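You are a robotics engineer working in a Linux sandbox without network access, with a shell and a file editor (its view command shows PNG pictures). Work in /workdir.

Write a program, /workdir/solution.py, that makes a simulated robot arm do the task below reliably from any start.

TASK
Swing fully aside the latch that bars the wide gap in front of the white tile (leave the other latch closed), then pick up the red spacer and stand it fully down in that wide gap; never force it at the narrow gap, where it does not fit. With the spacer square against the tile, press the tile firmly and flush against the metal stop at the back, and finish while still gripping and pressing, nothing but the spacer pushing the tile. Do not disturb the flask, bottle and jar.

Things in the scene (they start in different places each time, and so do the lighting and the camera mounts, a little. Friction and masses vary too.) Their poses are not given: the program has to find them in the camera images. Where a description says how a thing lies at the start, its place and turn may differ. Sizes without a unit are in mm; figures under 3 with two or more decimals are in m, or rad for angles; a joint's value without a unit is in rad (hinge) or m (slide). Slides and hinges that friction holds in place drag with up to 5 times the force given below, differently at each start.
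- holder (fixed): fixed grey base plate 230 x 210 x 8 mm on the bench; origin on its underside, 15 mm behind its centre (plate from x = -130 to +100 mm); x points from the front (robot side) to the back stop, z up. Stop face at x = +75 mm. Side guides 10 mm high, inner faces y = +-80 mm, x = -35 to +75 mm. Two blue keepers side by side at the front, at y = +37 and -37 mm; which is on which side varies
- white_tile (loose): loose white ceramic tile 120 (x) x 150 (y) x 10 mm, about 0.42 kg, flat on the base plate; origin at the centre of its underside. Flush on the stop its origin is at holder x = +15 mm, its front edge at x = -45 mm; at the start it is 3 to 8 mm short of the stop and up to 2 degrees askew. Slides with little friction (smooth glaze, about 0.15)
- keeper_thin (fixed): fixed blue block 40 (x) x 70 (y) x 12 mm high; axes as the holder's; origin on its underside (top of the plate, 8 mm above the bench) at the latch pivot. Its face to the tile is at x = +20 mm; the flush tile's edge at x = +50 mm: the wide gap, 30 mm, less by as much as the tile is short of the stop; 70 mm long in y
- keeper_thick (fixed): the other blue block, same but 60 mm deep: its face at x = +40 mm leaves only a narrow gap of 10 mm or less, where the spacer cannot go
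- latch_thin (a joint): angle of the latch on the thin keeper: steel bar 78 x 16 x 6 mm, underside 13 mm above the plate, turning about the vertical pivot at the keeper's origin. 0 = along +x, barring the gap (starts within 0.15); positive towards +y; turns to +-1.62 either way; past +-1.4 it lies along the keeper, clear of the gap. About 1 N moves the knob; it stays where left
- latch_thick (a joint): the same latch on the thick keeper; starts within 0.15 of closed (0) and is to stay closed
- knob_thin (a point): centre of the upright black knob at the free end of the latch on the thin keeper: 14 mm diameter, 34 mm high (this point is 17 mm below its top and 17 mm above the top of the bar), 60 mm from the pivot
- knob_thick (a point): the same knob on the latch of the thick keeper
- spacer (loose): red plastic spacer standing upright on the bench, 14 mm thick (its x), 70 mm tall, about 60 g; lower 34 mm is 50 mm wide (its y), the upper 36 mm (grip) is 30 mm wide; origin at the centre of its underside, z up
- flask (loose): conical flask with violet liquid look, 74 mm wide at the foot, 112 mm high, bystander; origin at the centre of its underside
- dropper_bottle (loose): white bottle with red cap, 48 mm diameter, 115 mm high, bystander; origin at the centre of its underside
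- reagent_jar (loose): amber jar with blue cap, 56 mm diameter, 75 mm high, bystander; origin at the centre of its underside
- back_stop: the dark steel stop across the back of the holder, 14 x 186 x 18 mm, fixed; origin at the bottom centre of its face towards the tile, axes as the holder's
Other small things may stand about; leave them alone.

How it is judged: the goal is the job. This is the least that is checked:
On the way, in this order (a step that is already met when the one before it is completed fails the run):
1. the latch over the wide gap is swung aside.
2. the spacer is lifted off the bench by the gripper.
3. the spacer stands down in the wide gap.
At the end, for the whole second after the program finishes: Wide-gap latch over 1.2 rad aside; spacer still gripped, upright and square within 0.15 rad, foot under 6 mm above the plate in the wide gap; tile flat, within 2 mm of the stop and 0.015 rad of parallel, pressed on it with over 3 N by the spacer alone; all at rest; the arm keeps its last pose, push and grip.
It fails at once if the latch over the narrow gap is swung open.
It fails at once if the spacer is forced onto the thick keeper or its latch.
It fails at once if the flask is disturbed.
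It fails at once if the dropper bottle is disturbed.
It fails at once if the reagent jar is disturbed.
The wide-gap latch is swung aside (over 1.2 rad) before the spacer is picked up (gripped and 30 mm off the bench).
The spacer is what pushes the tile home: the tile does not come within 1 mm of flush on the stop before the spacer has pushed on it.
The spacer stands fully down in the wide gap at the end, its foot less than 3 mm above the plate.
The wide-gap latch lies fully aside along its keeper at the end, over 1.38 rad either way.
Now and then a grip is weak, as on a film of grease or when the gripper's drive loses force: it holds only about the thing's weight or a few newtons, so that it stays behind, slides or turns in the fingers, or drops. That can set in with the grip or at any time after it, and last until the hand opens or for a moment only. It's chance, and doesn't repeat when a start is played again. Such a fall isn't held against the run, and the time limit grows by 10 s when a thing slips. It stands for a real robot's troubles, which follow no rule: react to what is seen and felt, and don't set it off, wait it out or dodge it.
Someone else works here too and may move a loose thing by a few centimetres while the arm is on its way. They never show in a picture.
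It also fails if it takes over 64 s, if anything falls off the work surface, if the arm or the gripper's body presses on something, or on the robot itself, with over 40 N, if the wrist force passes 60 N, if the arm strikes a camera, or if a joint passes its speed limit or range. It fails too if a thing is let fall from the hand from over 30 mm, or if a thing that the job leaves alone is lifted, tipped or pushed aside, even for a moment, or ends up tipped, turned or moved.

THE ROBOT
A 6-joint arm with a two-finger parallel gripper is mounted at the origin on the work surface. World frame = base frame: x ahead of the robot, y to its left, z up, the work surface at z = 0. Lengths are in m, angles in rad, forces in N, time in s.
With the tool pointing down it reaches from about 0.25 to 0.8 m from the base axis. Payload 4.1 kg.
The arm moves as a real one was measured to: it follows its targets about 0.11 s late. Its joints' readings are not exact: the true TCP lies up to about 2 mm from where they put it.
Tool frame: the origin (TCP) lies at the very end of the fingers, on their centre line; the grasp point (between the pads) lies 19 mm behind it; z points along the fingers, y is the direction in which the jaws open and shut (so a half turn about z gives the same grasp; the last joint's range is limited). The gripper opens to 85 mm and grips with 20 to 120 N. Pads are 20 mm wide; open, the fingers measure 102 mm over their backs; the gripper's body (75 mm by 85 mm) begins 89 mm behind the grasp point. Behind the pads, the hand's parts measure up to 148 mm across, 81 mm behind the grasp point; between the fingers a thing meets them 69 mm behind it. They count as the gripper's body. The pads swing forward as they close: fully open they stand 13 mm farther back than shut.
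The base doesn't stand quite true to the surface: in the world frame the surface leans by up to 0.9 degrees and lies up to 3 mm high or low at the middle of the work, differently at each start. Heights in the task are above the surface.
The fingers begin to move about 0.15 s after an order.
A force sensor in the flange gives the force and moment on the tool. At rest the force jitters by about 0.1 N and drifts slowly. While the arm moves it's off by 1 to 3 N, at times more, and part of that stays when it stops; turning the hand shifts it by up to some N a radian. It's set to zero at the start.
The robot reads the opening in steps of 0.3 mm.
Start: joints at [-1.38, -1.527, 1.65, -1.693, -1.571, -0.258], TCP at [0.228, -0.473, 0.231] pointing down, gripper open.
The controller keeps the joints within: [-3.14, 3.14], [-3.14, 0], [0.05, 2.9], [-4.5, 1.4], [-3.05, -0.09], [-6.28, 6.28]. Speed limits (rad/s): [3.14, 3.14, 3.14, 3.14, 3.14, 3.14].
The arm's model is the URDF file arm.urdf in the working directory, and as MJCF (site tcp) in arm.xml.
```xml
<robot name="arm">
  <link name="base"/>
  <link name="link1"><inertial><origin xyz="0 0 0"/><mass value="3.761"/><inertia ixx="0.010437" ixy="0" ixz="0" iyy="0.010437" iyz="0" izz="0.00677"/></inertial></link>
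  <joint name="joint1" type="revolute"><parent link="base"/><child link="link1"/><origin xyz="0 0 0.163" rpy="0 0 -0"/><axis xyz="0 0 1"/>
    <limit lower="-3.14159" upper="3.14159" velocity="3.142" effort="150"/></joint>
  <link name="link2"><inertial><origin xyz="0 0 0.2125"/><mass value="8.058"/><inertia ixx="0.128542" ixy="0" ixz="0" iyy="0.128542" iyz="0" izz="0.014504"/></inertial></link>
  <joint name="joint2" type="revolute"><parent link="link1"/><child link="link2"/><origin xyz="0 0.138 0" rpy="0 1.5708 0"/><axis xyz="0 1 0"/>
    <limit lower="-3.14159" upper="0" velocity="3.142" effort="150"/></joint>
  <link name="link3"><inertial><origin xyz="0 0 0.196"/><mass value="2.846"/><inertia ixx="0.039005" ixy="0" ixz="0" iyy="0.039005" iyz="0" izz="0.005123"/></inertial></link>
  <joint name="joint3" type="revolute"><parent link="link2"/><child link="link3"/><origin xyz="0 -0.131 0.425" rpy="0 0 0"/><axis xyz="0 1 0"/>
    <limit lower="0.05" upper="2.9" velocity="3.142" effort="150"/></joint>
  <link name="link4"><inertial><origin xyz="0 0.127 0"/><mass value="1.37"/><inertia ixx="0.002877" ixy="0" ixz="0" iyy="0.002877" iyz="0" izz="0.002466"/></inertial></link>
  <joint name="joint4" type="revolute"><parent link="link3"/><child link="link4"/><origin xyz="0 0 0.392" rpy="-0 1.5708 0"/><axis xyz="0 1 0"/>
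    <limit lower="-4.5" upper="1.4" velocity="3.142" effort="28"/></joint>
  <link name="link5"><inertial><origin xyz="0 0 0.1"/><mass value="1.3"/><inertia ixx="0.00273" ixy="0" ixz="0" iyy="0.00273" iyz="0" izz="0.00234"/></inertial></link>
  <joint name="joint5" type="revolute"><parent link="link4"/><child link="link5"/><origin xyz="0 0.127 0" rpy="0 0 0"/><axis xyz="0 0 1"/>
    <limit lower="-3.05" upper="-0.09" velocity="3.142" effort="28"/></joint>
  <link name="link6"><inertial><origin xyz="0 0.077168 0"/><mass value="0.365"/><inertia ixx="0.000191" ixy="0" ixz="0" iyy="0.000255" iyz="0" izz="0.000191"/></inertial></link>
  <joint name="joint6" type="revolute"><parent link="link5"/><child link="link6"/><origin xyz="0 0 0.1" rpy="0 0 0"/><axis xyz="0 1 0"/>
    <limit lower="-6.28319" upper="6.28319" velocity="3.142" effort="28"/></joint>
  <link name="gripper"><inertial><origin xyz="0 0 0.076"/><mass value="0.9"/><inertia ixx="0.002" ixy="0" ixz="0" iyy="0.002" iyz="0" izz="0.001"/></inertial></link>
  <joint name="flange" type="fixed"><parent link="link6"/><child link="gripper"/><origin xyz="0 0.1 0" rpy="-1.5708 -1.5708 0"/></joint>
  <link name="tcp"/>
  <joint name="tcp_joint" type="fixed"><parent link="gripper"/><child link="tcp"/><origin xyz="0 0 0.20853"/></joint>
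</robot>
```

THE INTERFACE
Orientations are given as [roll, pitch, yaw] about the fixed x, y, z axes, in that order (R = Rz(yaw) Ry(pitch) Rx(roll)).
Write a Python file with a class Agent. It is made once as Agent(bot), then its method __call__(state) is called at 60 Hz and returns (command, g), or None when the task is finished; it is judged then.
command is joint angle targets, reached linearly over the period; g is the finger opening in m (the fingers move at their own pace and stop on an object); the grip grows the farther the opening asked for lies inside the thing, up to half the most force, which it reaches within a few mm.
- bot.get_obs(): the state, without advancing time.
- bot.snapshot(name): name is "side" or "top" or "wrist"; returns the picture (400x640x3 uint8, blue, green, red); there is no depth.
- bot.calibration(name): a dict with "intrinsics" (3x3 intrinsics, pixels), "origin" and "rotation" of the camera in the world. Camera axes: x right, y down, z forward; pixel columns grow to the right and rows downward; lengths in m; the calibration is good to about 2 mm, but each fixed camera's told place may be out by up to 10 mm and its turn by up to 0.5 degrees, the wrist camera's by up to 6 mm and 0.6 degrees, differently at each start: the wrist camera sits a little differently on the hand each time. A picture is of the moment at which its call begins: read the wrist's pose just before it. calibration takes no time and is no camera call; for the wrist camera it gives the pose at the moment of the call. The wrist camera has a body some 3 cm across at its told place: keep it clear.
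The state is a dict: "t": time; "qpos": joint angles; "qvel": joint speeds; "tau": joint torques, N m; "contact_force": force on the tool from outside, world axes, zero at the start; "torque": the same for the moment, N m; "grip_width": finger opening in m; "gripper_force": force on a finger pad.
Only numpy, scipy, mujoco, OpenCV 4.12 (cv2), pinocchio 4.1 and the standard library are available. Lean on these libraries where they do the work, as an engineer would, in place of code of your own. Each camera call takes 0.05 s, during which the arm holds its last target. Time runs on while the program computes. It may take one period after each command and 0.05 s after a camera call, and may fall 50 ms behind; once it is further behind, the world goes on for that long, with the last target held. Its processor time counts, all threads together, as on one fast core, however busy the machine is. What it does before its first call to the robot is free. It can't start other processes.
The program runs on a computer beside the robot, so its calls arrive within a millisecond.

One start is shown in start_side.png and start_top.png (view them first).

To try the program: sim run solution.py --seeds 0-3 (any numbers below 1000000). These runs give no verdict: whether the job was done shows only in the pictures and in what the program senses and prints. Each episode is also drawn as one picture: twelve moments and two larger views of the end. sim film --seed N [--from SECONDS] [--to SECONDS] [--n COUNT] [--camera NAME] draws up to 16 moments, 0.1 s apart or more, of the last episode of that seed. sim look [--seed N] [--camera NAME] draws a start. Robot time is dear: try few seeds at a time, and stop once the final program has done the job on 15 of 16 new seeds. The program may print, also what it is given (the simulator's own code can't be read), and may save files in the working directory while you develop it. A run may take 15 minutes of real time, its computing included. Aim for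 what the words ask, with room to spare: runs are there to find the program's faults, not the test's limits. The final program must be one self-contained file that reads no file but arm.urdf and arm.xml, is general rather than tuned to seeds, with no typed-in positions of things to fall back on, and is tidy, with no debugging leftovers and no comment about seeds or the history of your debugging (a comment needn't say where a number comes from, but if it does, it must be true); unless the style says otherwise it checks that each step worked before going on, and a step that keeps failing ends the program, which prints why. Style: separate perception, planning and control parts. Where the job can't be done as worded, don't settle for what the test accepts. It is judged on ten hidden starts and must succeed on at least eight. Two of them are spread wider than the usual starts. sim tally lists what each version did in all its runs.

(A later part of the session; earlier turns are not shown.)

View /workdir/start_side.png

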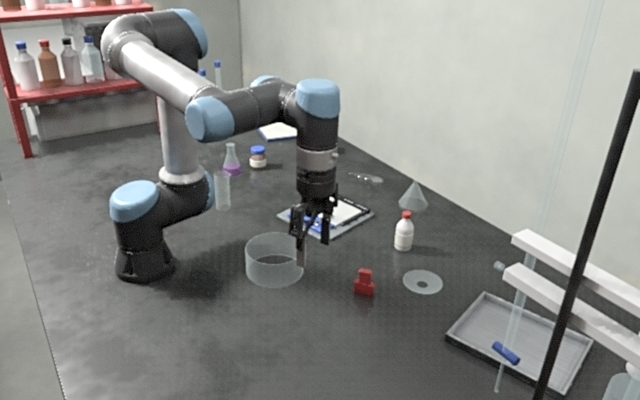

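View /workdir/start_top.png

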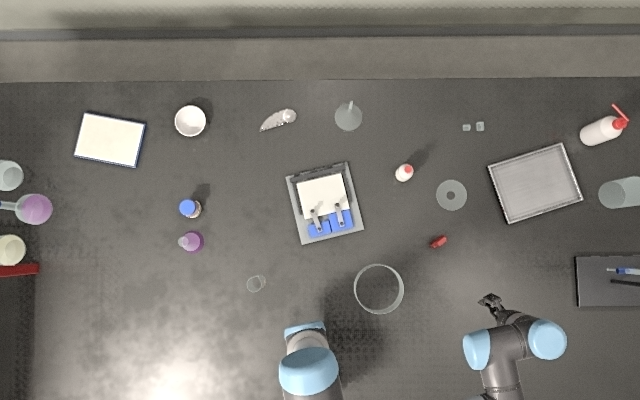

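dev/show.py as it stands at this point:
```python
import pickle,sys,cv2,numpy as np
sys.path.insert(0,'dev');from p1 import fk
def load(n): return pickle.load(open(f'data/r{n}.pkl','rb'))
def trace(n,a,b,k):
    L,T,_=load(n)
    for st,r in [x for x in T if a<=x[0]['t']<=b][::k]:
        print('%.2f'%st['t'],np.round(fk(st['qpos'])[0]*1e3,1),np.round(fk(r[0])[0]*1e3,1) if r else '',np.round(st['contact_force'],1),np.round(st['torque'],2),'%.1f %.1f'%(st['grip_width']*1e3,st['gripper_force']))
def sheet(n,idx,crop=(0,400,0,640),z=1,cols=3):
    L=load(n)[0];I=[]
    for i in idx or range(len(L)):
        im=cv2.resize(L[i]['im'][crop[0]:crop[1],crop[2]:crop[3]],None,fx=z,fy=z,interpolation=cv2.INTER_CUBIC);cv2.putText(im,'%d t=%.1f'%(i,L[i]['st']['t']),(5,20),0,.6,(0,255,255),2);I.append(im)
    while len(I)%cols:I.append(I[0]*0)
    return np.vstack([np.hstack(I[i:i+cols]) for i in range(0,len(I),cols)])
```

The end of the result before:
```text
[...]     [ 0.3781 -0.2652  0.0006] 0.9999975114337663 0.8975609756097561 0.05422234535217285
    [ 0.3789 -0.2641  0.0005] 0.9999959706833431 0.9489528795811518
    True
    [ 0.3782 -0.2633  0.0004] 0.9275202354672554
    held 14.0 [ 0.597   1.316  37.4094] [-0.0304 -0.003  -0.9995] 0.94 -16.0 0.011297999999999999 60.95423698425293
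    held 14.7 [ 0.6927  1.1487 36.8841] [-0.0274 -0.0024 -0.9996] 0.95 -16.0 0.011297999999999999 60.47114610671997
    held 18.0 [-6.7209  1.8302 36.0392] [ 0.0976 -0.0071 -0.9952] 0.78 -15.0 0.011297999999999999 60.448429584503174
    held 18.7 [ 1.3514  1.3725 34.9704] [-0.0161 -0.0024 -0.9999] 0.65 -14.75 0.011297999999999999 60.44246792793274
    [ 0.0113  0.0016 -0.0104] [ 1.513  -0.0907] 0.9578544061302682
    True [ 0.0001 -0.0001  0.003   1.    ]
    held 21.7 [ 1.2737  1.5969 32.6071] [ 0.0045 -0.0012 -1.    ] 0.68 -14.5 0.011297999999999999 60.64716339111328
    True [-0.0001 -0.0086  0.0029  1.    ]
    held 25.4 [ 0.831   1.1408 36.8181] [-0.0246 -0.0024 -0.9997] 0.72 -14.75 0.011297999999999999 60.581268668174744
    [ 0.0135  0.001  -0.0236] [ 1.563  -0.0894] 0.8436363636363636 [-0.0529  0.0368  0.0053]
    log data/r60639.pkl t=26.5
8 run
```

```bash
cd /workdir; python -c "
import sys;sys.path.insert(0,'dev');from show import *
cv2.imwrite('m.png',np.vstack([sheet(n,[9,10,12],(100,340,100,480),1.7,3) for n in (60639,70934,79733,38135)]))
trace(60639,21,27,8);print();trace(38135,16,19,4);print();trace(30289,13.3,14.6,3)"; sim film --seed 9 --from 22 --to 26 --n 4 --camera wrist
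```

View /workdir/m.png

```text
21.00 [534.   94.6  43.1] [534.   94.6  42.6] [-0.2 -1.1 -0.7] [ 0.02  0.   -0.01] 11.3 60.5
21.13 [534.   94.6  42.4] [534.   94.6  41.9] [-0.4 -0.9 -1.1] [ 0.01  0.01 -0.  ] 11.3 60.5
21.27 [534.   94.6  41.8] [534.   94.6  41.2] [-0.7 -0.6 -1.3] [0. 0. 0.] 11.3 60.5
21.40 [534.1  94.5  41.3] [534.1  94.5  41.3] [-1.6 -1.2  5.4] [-0.11  0.39  0.03] 11.3 61.1
21.53 [534.2  94.5  41.4] [534.1  94.5  41.3] [-0.9 -0.3  1. ] [0.07 0.11 0.  ] 11.3 60.6
21.67 [534.1  94.5  41.4] [534.1  94.5  41.3] [-0.6 -0.3  0.9] [0.06 0.08 0.01] 11.3 60.6
21.85 [534.1  94.5  41.5] [534.1  94.5  41.8] [-0.6  0.  -0.8] [0.05 0.   0.01] 11.3 60.5
21.98 [534.1  94.5  41.8] [534.1  94.5  41.8] [-0.7 -0.3 -1.2] [0.   0.01 0.01] 11.3 60.5
22.12 [534.   94.5  41.8] [534.1  94.5  41.8] [-0.7 -0.1 -1.2] [-0.  0. -0.] 11.3 60.5
22.25 [534.2  94.6  41.8] [535.   94.7  41.8] [-1.  -0.1 -1.2] [0.01 0.02 0.01] 11.3 60.5
22.38 [535.1  94.7  41.8] [536.   94.9  41.8] [-0.9 -0.5 -1.4] [-0.    0.01  0.01] 11.3 60.5
22.52 [536.1  94.9  41.8] [537.1  95.1  41.8] [-0.3 -0.6 -1.3] [0.   0.01 0.01] 11.3 60.5
22.65 [537.1  95.2  41.8] [538.1  95.4  41.8] [-0.4 -0.9 -1.1] [0.01 0.   0.  ] 11.3 60.5
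22.78 [538.2  95.4  41.8] [539.2  95.6  41.8] [-1.  -0.8 -0.5] [ 0.01  0.   -0.  ] 11.3 60.5
22.92 [539.2  95.6  41.8] [540.2  95.8  41.8] [-1.7 -0.6 -1.1] [0.01 0.18 0.01] 11.3 60.5
23.05 [540.2  95.9  41.7] [541.2  96.   41.8] [-1.6 -0.9 -0.5] [0.01 0.2  0.02] 11.3 60.5
23.18 [541.2  96.1  41.7] [542.3  96.3  41.8] [-1.6 -1.1 -1. ] [0.01 0.25 0.  ] 11.3 60.5
23.32 [542.   96.2  41.6] [543.3  96.5  41.8] [-4.5 -1.6 -0. ] [-0.37  1.26  0.02] 11.3 60.4
23.45 [542.5  96.2  41.4] [542.4  96.3  41.5] [-8.1 -2.8  2.8] [-0.78  2.48  0.08] 11.3 60.6
23.58 [542.1  96.1  41.4] [542.5  96.3  41.5] [-3.7 -2.2  1.2] [-0.51  1.18  0.05] 11.3 60.6
23.72 [542.2  96.1  41.3] [542.7  96.3  41.5] [-4.6 -2.6  2. ] [-0.57  1.46  0.07] 11.3 60.7
23.85 [542.3  96.1  41.4] [542.8  96.4  41.5] [-5.6 -2.9  2.4] [-0.59  1.74  0.07] 11.3 60.7
23.98 [542.3  96.2  41.4] [542.9  96.4  41.5] [-6.1 -3.   2.7] [-0.6   1.93  0.07] 11.3 60.7
24.12 [542.3  96.2  41.3] [543.   96.4  41.6] [-6.8 -3.1  2.8] [-0.63  2.09  0.08] 11.3 60.7
24.25 [542.4  96.2  41.4] [543.1  96.4  41.6] [-7.3 -3.1  2.8] [-0.67  2.22  0.08] 11.3 60.7
24.38 [542.5  96.2  41.4] [543.2  96.4  41.7] [-7.2 -3.4  3. ] [-0.69  2.32  0.08] 11.3 60.7
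24.52 [542.5  96.2  41.4] [543.2  96.4  41.7] [-7.5 -3.2  2.9] [-0.72  2.41  0.08] 11.3 60.7
24.65 [542.5  96.2  41.4] [543.3  96.5  41.7] [-7.9 -3.3  2.7] [-0.75  2.48  0.08] 11.3 60.7
24.78 [542.5  96.2  41.4] [543.4  96.5  41.8] [-7.7 -3.4  2.6] [-0.77  2.55  0.07] 11.3 60.7
24.92 [542.6  96.2  41.4] [543.4  96.5  41.8] [-8.2 -3.3  2.5] [-0.79  2.61  0.08] 11.3 60.6
25.05 [542.6  96.2  41.4] [543.5  96.5  41.8] [-8.4 -3.6  2.3] [-0.81  2.66  0.07] 11.3 60.6
25.18 [542.6  96.2  41.4] [543.5  96.5  41.8] [-8.7 -3.4  2.6] [-0.83  2.7   0.08] 11.3 60.6
25.32 [542.6  96.2  41.4] [543.5  96.5  41.9] [-8.7 -3.5  2.3] [-0.85  2.74  0.08] 11.3 60.6
25.50 [542.6  96.2  41.4] [543.6  96.5  41.9] [-8.9 -3.6  2.2] [-0.86  2.79  0.08] 11.3 60.6
25.63 [542.6  96.2  41.4] [543.6  96.5  41.9] [-9.  -3.4  2.2] [-0.86  2.8   0.08] 11.3 60.6
25.77 [542.6  96.2  41.5] [543.6  96.5  41.9] [-9.  -3.6  2.2] [-0.87  2.79  0.08] 11.3 60.6
25.90 [542.6  96.2  41.4] [543.6  96.5  41.9] [-8.6 -3.7  2.1] [-0.87  2.79  0.08] 11.3 60.6
26.03 [542.6  96.3  41.4] [543.6  96.5  41.9] [-8.6 -3.7  2.2] [-0.87  2.79  0.09] 11.3 60.6
26.17 [542.6  96.2  41.5] [543.6  96.5  41.9] [-8.8 -3.5  2.1] [-0.87  2.79  0.08] 11.3 60.6
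26.30 [542.6  96.2  41.4] [543.6  96.5  41.9] [-8.8 -3.7  2.2] [-0.87  2.79  0.08] 11.3 60.6
26.43 [542.6  96.2  41.4] [543.6  96.5  41.9] [-8.7 -3.6  2.1] [-0.87  2.78  0.08] 11.3 60.6

16.06 [ 453.7 -200.9   48.8] [ 453.7 -200.9   49. ] [ 0.1 -1.3 -0.4] [-0.04 -0.   -0.  ] 11.3 60.8
16.12 [ 453.7 -200.9   48.8] [ 453.7 -200.9   51.8] [-0.  -1.  -0.9] [-0.03  0.   -0.  ] 11.3 60.8
16.19 [ 453.6 -200.8   50. ] [ 453.7 -200.9   60.6] [ 0.5 -0.5 -2.5] [-0.03 -0.   -0.  ] 11.3 60.8
16.26 [ 453.4 -200.7   54.7] [ 453.7 -200.9   75.7] [ 0.5 -0.4 -3.2] [-0.03  0.   -0.  ] 11.3 60.8
16.32 [ 453.4 -200.6   65. ] [ 453.7 -200.9   95.7] [-0.2 -2.  -3.2] [-0.04  0.    0.  ] 11.3 60.8
16.39 [ 453.5 -200.8   80.9] [ 453.7 -200.9  117.7] [ 0.2 -1.5 -1.6] [-0.04 -0.01 -0.01] 11.3 60.8
16.46 [ 453.8 -201.   100.7] [ 453.7 -200.9  138.5] [ 0.3 -1.5 -0.5] [-0.03 -0.   -0.  ] 11.3 60.8
16.52 [ 454.  -201.2  121.7] [ 453.7 -200.9  155. ] [ 2.3 -1.4  0.4] [-0.04  0.   -0.01] 11.3 60.8
16.59 [ 454.2 -201.3  141. ] [ 453.7 -200.9  165.4] [ 0.6 -2.4  0.9] [-0.05  0.01 -0.01] 11.3 60.8
16.66 [ 454.2 -201.3  155.8] [ 453.7 -200.9  169.6] [ 1.2 -0.2  2.7] [-0.03 -0.01 -0.  ] 11.3 60.8
16.73 [ 454.2 -201.3  164.8] [ 453.7 -200.9  170. ] [ 0.9 -0.8  1.3] [-0.03  0.   -0.01] 11.3 60.8
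16.79 [ 454.  -201.1  168.6] [ 453.7 -200.4  170. ] [ 0.8 -1.7 -0.1] [-0.05 -0.01 -0.  ] 11.3 60.8
16.86 [ 453.9 -200.7  169.6] [ 453.8 -198.   170. ] [ 0.5 -2.  -0.8] [-0.08  0.   -0.01] 11.3 60.8
16.93 [ 453.8 -199.5  169.9] [ 453.9 -192.7  170. ] [-0.3 -1.7 -1.1] [-0.12  0.01 -0.01] 11.3 60.8
16.99 [ 453.8 -196.2  169.9] [ 454.1 -183.9  170. ] [ 0.2 -3.  -0.6] [-0.18 -0.01 -0.01] 11.3 60.8
17.06 [ 454.  -190.   169.9] [ 454.4 -171.3  170. ] [ 0.7 -2.1 -1.1] [-0.18  0.01 -0.  ] 11.3 60.8
17.12 [ 454.2 -180.3  169.9] [ 454.8 -155.1  170. ] [ 0.5 -1.5 -0.5] [-0.19  0.01  0.  ] 11.3 60.8
17.19 [ 454.6 -167.   169.9] [ 455.3 -135.3  170. ] [ 1.  -3.   0.8] [-0.18 -0.   -0.  ] 11.3 60.8
17.26 [ 455.1 -150.   169.9] [ 455.8 -112.7  170. ] [ 0.4 -3.1 -0.2] [-0.18  0.01 -0.01] 11.3 60.8
17.32 [ 455.7 -129.8  169.9] [456.4 -87.8 170. ] [ 1.2 -2.2 -0.1] [-0.16  0.02 -0.02] 11.3 60.8
17.39 [ 456.3 -106.8  169.9] [457.  -61.4 170. ] [-0.4 -3.8  0.2] [-0.14  0.   -0.01] 11.3 60.8
17.46 [457.  -81.8 170. ] [457.7 -34.5 170. ] [ 0.2 -3.6 -2.6] [-0.09  0.01 -0.01] 11.3 60.8
17.52 [457.7 -55.7 170. ] [458.3  -8.  170. ] [-0.6 -2.  -2.9] [-0.05  0.01 -0.01] 11.3 60.8
17.59 [458.4 -29.1 170.1] [458.9  17.4 170. ] [-0.1 -2.5 -0.5] [-0.02 -0.02 -0.01] 11.3 60.8
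17.66 [459.   -3.1 170. ] [459.4  40.6 170. ] [ 0.4 -2.2 -1.2] [ 0.03  0.03 -0.01] 11.3 60.8
17.73 [459.5  21.6 170. ] [459.9  61.1 170. ] [ 0.6 -0.6 -1. ] [ 0.06  0.01 -0.01] 11.3 60.8
17.79 [460.   44.1 170. ] [460.3  78.3 170. ] [ 1.1  0.6 -2.2] [ 0.09  0.01 -0.01] 11.3 60.8
17.86 [460.3  63.8 170. ] [460.6  91.8 170. ] [-0.8 -0.9 -2.3] [ 0.11  0.01 -0.01] 11.3 60.8
17.93 [460.6  80.1 170. ] [460.9 101.6 170. ] [ 1.2  0.1 -0.7] [ 0.12  0.01 -0.01] 11.3 60.8
17.99 [460.8  92.8 170. ] [461.  107.7 170. ] [ 1.2 -1.1  0.8] [ 0.12  0.01 -0.01] 11.3 60.7
18.06 [460.9 101.8 170. ] [461.1 110.7 170. ] [ 0.7 -0.6 -0.3] [ 0.1   0.01 -0.01] 13.4 14.6
18.12 [461.  107.4 170. ] [461.1 111.6 170. ] [-0.4  0.4 -1.1] [ 0.18  0.01 -0.01] 11.8 36.6
18.19 [461.  110.2 170. ] [461.1 111.6 169.8] [ 0.3 -1.1 -0.9] [ 0.03  0.01 -0.01] 10.8 66.0
18.26 [461.1 111.3 169.9] [461.1 111.6 166.3] [ 0.3 -1.4 -0.1] [-0.02  0.01 -0.02] 10.8 66.0
18.32 [461.2 111.6 168.4] [461.1 111.6 156.4] [-0.6 -1.2  1.1] [-0.03  0.03 -0.01] 10.8 66.0
18.39 [461.5 111.6 162.9] [461.1 111.6 141.7] [-0.1 -0.9  1.8] [-0.04  0.01 -0.01] 10.8 66.0
18.46 [461.6 111.7 152.2] [461.1 111.6 125.9] [-1.  -0.8  0.7] [-0.03  0.02 -0.01] 10.8 66.0
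18.52 [461.5 111.6 137.9] [461.1 111.6 113.3] [ 0.6 -0.3  0.8] [-0.04  0.   -0.01] 10.8 66.0
18.59 [461.2 111.7 123.7] [461.1 111.6 106.7] [ 0.6 -1.6 -2.6] [-0.04  0.01 -0.01] 10.8 66.0
18.66 [460.9 111.6 113.1] [461.1 111.6 105.4] [ 1.5 -1.  -3. ] [-0.05  0.01 -0.01] 10.8 66.0
18.73 [460.7 111.7 107.6] [461.1 111.6 105.4] [-0.  -1.3 -1.3] [-0.03  0.   -0.  ] 10.8 66.0
18.79 [460.9 111.6 106. ] [461.1 111.6 105.4] [ 0.6 -1.1 -1. ] [-0.03 -0.   -0.01] 10.8 66.0
18.86 [461.  111.6 105.5] [461.1 111.6 105.4] [ 0.6 -1.2 -0.2] [-0.03 -0.   -0.  ] 10.8 66.0
18.93 [461.1 111.6 105.4] [461.1 111.6 105.4] [ 0.3 -1.3 -0.2] [-0.04 -0.    0.  ] 10.8 66.0

13.31 [ 604.9 -226.8   35.1] [ 604.9 -226.8   35.1] [ 0.9  0.4 -0.3] [-0.01 -0.   -0.01] 50.0 0.0
13.36 [ 604.9 -226.8   35.1] [ 604.9 -226.8   35.1] [ 0.8  0.4 -0.4] [-0.    0.   -0.01] 50.0 0.0
13.41 [ 604.9 -226.8   35.1] [ 604.9 -226.8   35.1] [ 0.6  0.2 -0.2] [-0.01  0.   -0.01] 50.0 0.0
13.46 [ 604.9 -226.8   35.1] [ 604.9 -226.8   35.1] [ 0.7  0.5 -0.6] [-0.01  0.   -0.01] 44.1 0.0
13.51 [ 604.9 -226.8   35.1] [ 604.9 -226.8   35.1] [ 0.9  0.4 -0.7] [-0.01 -0.01 -0.01] 36.6 0.0
13.56 [ 604.9 -226.8   35.1] [ 604.9 -226.8   35.1] [ 0.8  0.2 -0.5] [-0.   -0.01 -0.01] 29.1 0.0
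13.61 [ 604.9 -226.8   35.1] [ 604.9 -226.8   35.1] [ 0.8  0.3 -0.6] [-0.    0.   -0.01] 21.5 0.0
13.66 [ 604.9 -226.8   35.1] [ 604.9 -226.8   35.1] [0.5 0.7 0.3] [-0.01  0.14 -0.01] 14.0 0.5
13.71 [ 605.1 -226.9   35.4] [ 604.9 -226.8   35.1] [ 1.4 -0.1  1.2] [-0.06 -0.09 -0.01] 11.3 61.3
13.76 [ 605.1 -226.9   35.4] [ 604.9 -226.8   35.1] [1.1 0.1 1.8] [-0.02 -0.05 -0.02] 11.3 61.3
13.81 [ 605.1 -226.9   35.4] [ 604.9 -226.8   35.1] [1.3 0.4 1.9] [-0.02 -0.05 -0.02] 11.3 61.3
13.91 [ 605.  -227.    35.4] [ 604.9 -226.8   35.5] [1.1 0.3 2. ] [-0.07 -0.01 -0.  ] 11.3 61.4
13.96 [ 604.9 -226.8   35.3] [ 604.9 -226.8   36.7] [ 0.6  0.5 -1.4] [ 0.01  0.02 -0.01] 13.4 14.7
14.01 [ 604.8 -226.8   35.5] [ 604.9 -226.8   38.8] [ 0.8  0.5 -1.6] [-0.01  0.   -0.01] 13.7 9.1
14.06 [ 604.8 -226.7   36.4] [ 604.9 -226.8   41.6] [ 0.4  1.  -1.7] [-0.01  0.   -0.01] 13.7 9.1
14.11 [ 604.8 -226.7   38.2] [ 604.9 -226.8   44.6] [-0.2  1.  -1.3] [ 0.    0.   -0.01] 13.7 9.1
14.16 [ 604.8 -226.7   40.6] [ 604.9 -226.8   47.2] [-0.2 -0.4 -1.6] [-0.    0.   -0.01] 13.7 9.1
14.21 [ 604.8 -226.8   43.4] [ 604.9 -226.8   49.1] [ 0.9  0.4 -0.6] [-0.01  0.   -0.02] 13.7 8.9
14.26 [ 604.9 -226.8   46. ] [ 604.9 -226.8   50. ] [ 0.9  0.1 -0.6] [-0.01 -0.   -0.01] 13.7 8.9
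14.31 [ 604.9 -226.8   48. ] [ 604.9 -226.8   50.1] [ 1.1  0.3 -0.4] [ 0.    0.01 -0.02] 13.7 8.9
14.36 [ 605.  -226.9   49.3] [ 604.9 -226.8   50.1] [ 1.1  0.9 -0.2] [-0.01  0.01 -0.02] 13.7 8.9
14.41 [ 604.9 -226.8   49.8] [ 604.9 -226.8   50.1] [ 1.4  0.1 -1.2] [-0.01  0.   -0.03] 13.7 8.9
14.46 [ 604.9 -226.8   50. ] [ 604.9 -226.8   50.1] [ 1.4  0.2 -1. ] [-0.01  0.   -0.02] 13.7 8.9
14.56 [ 604.9 -226.8   50.1] [ 604.9 -226.8   50.5] [ 1.1  0.3 -1. ] [-0.01  0.   -0.02] 13.7 8.9
picture: /workdir/pics/part_0_9.png
```

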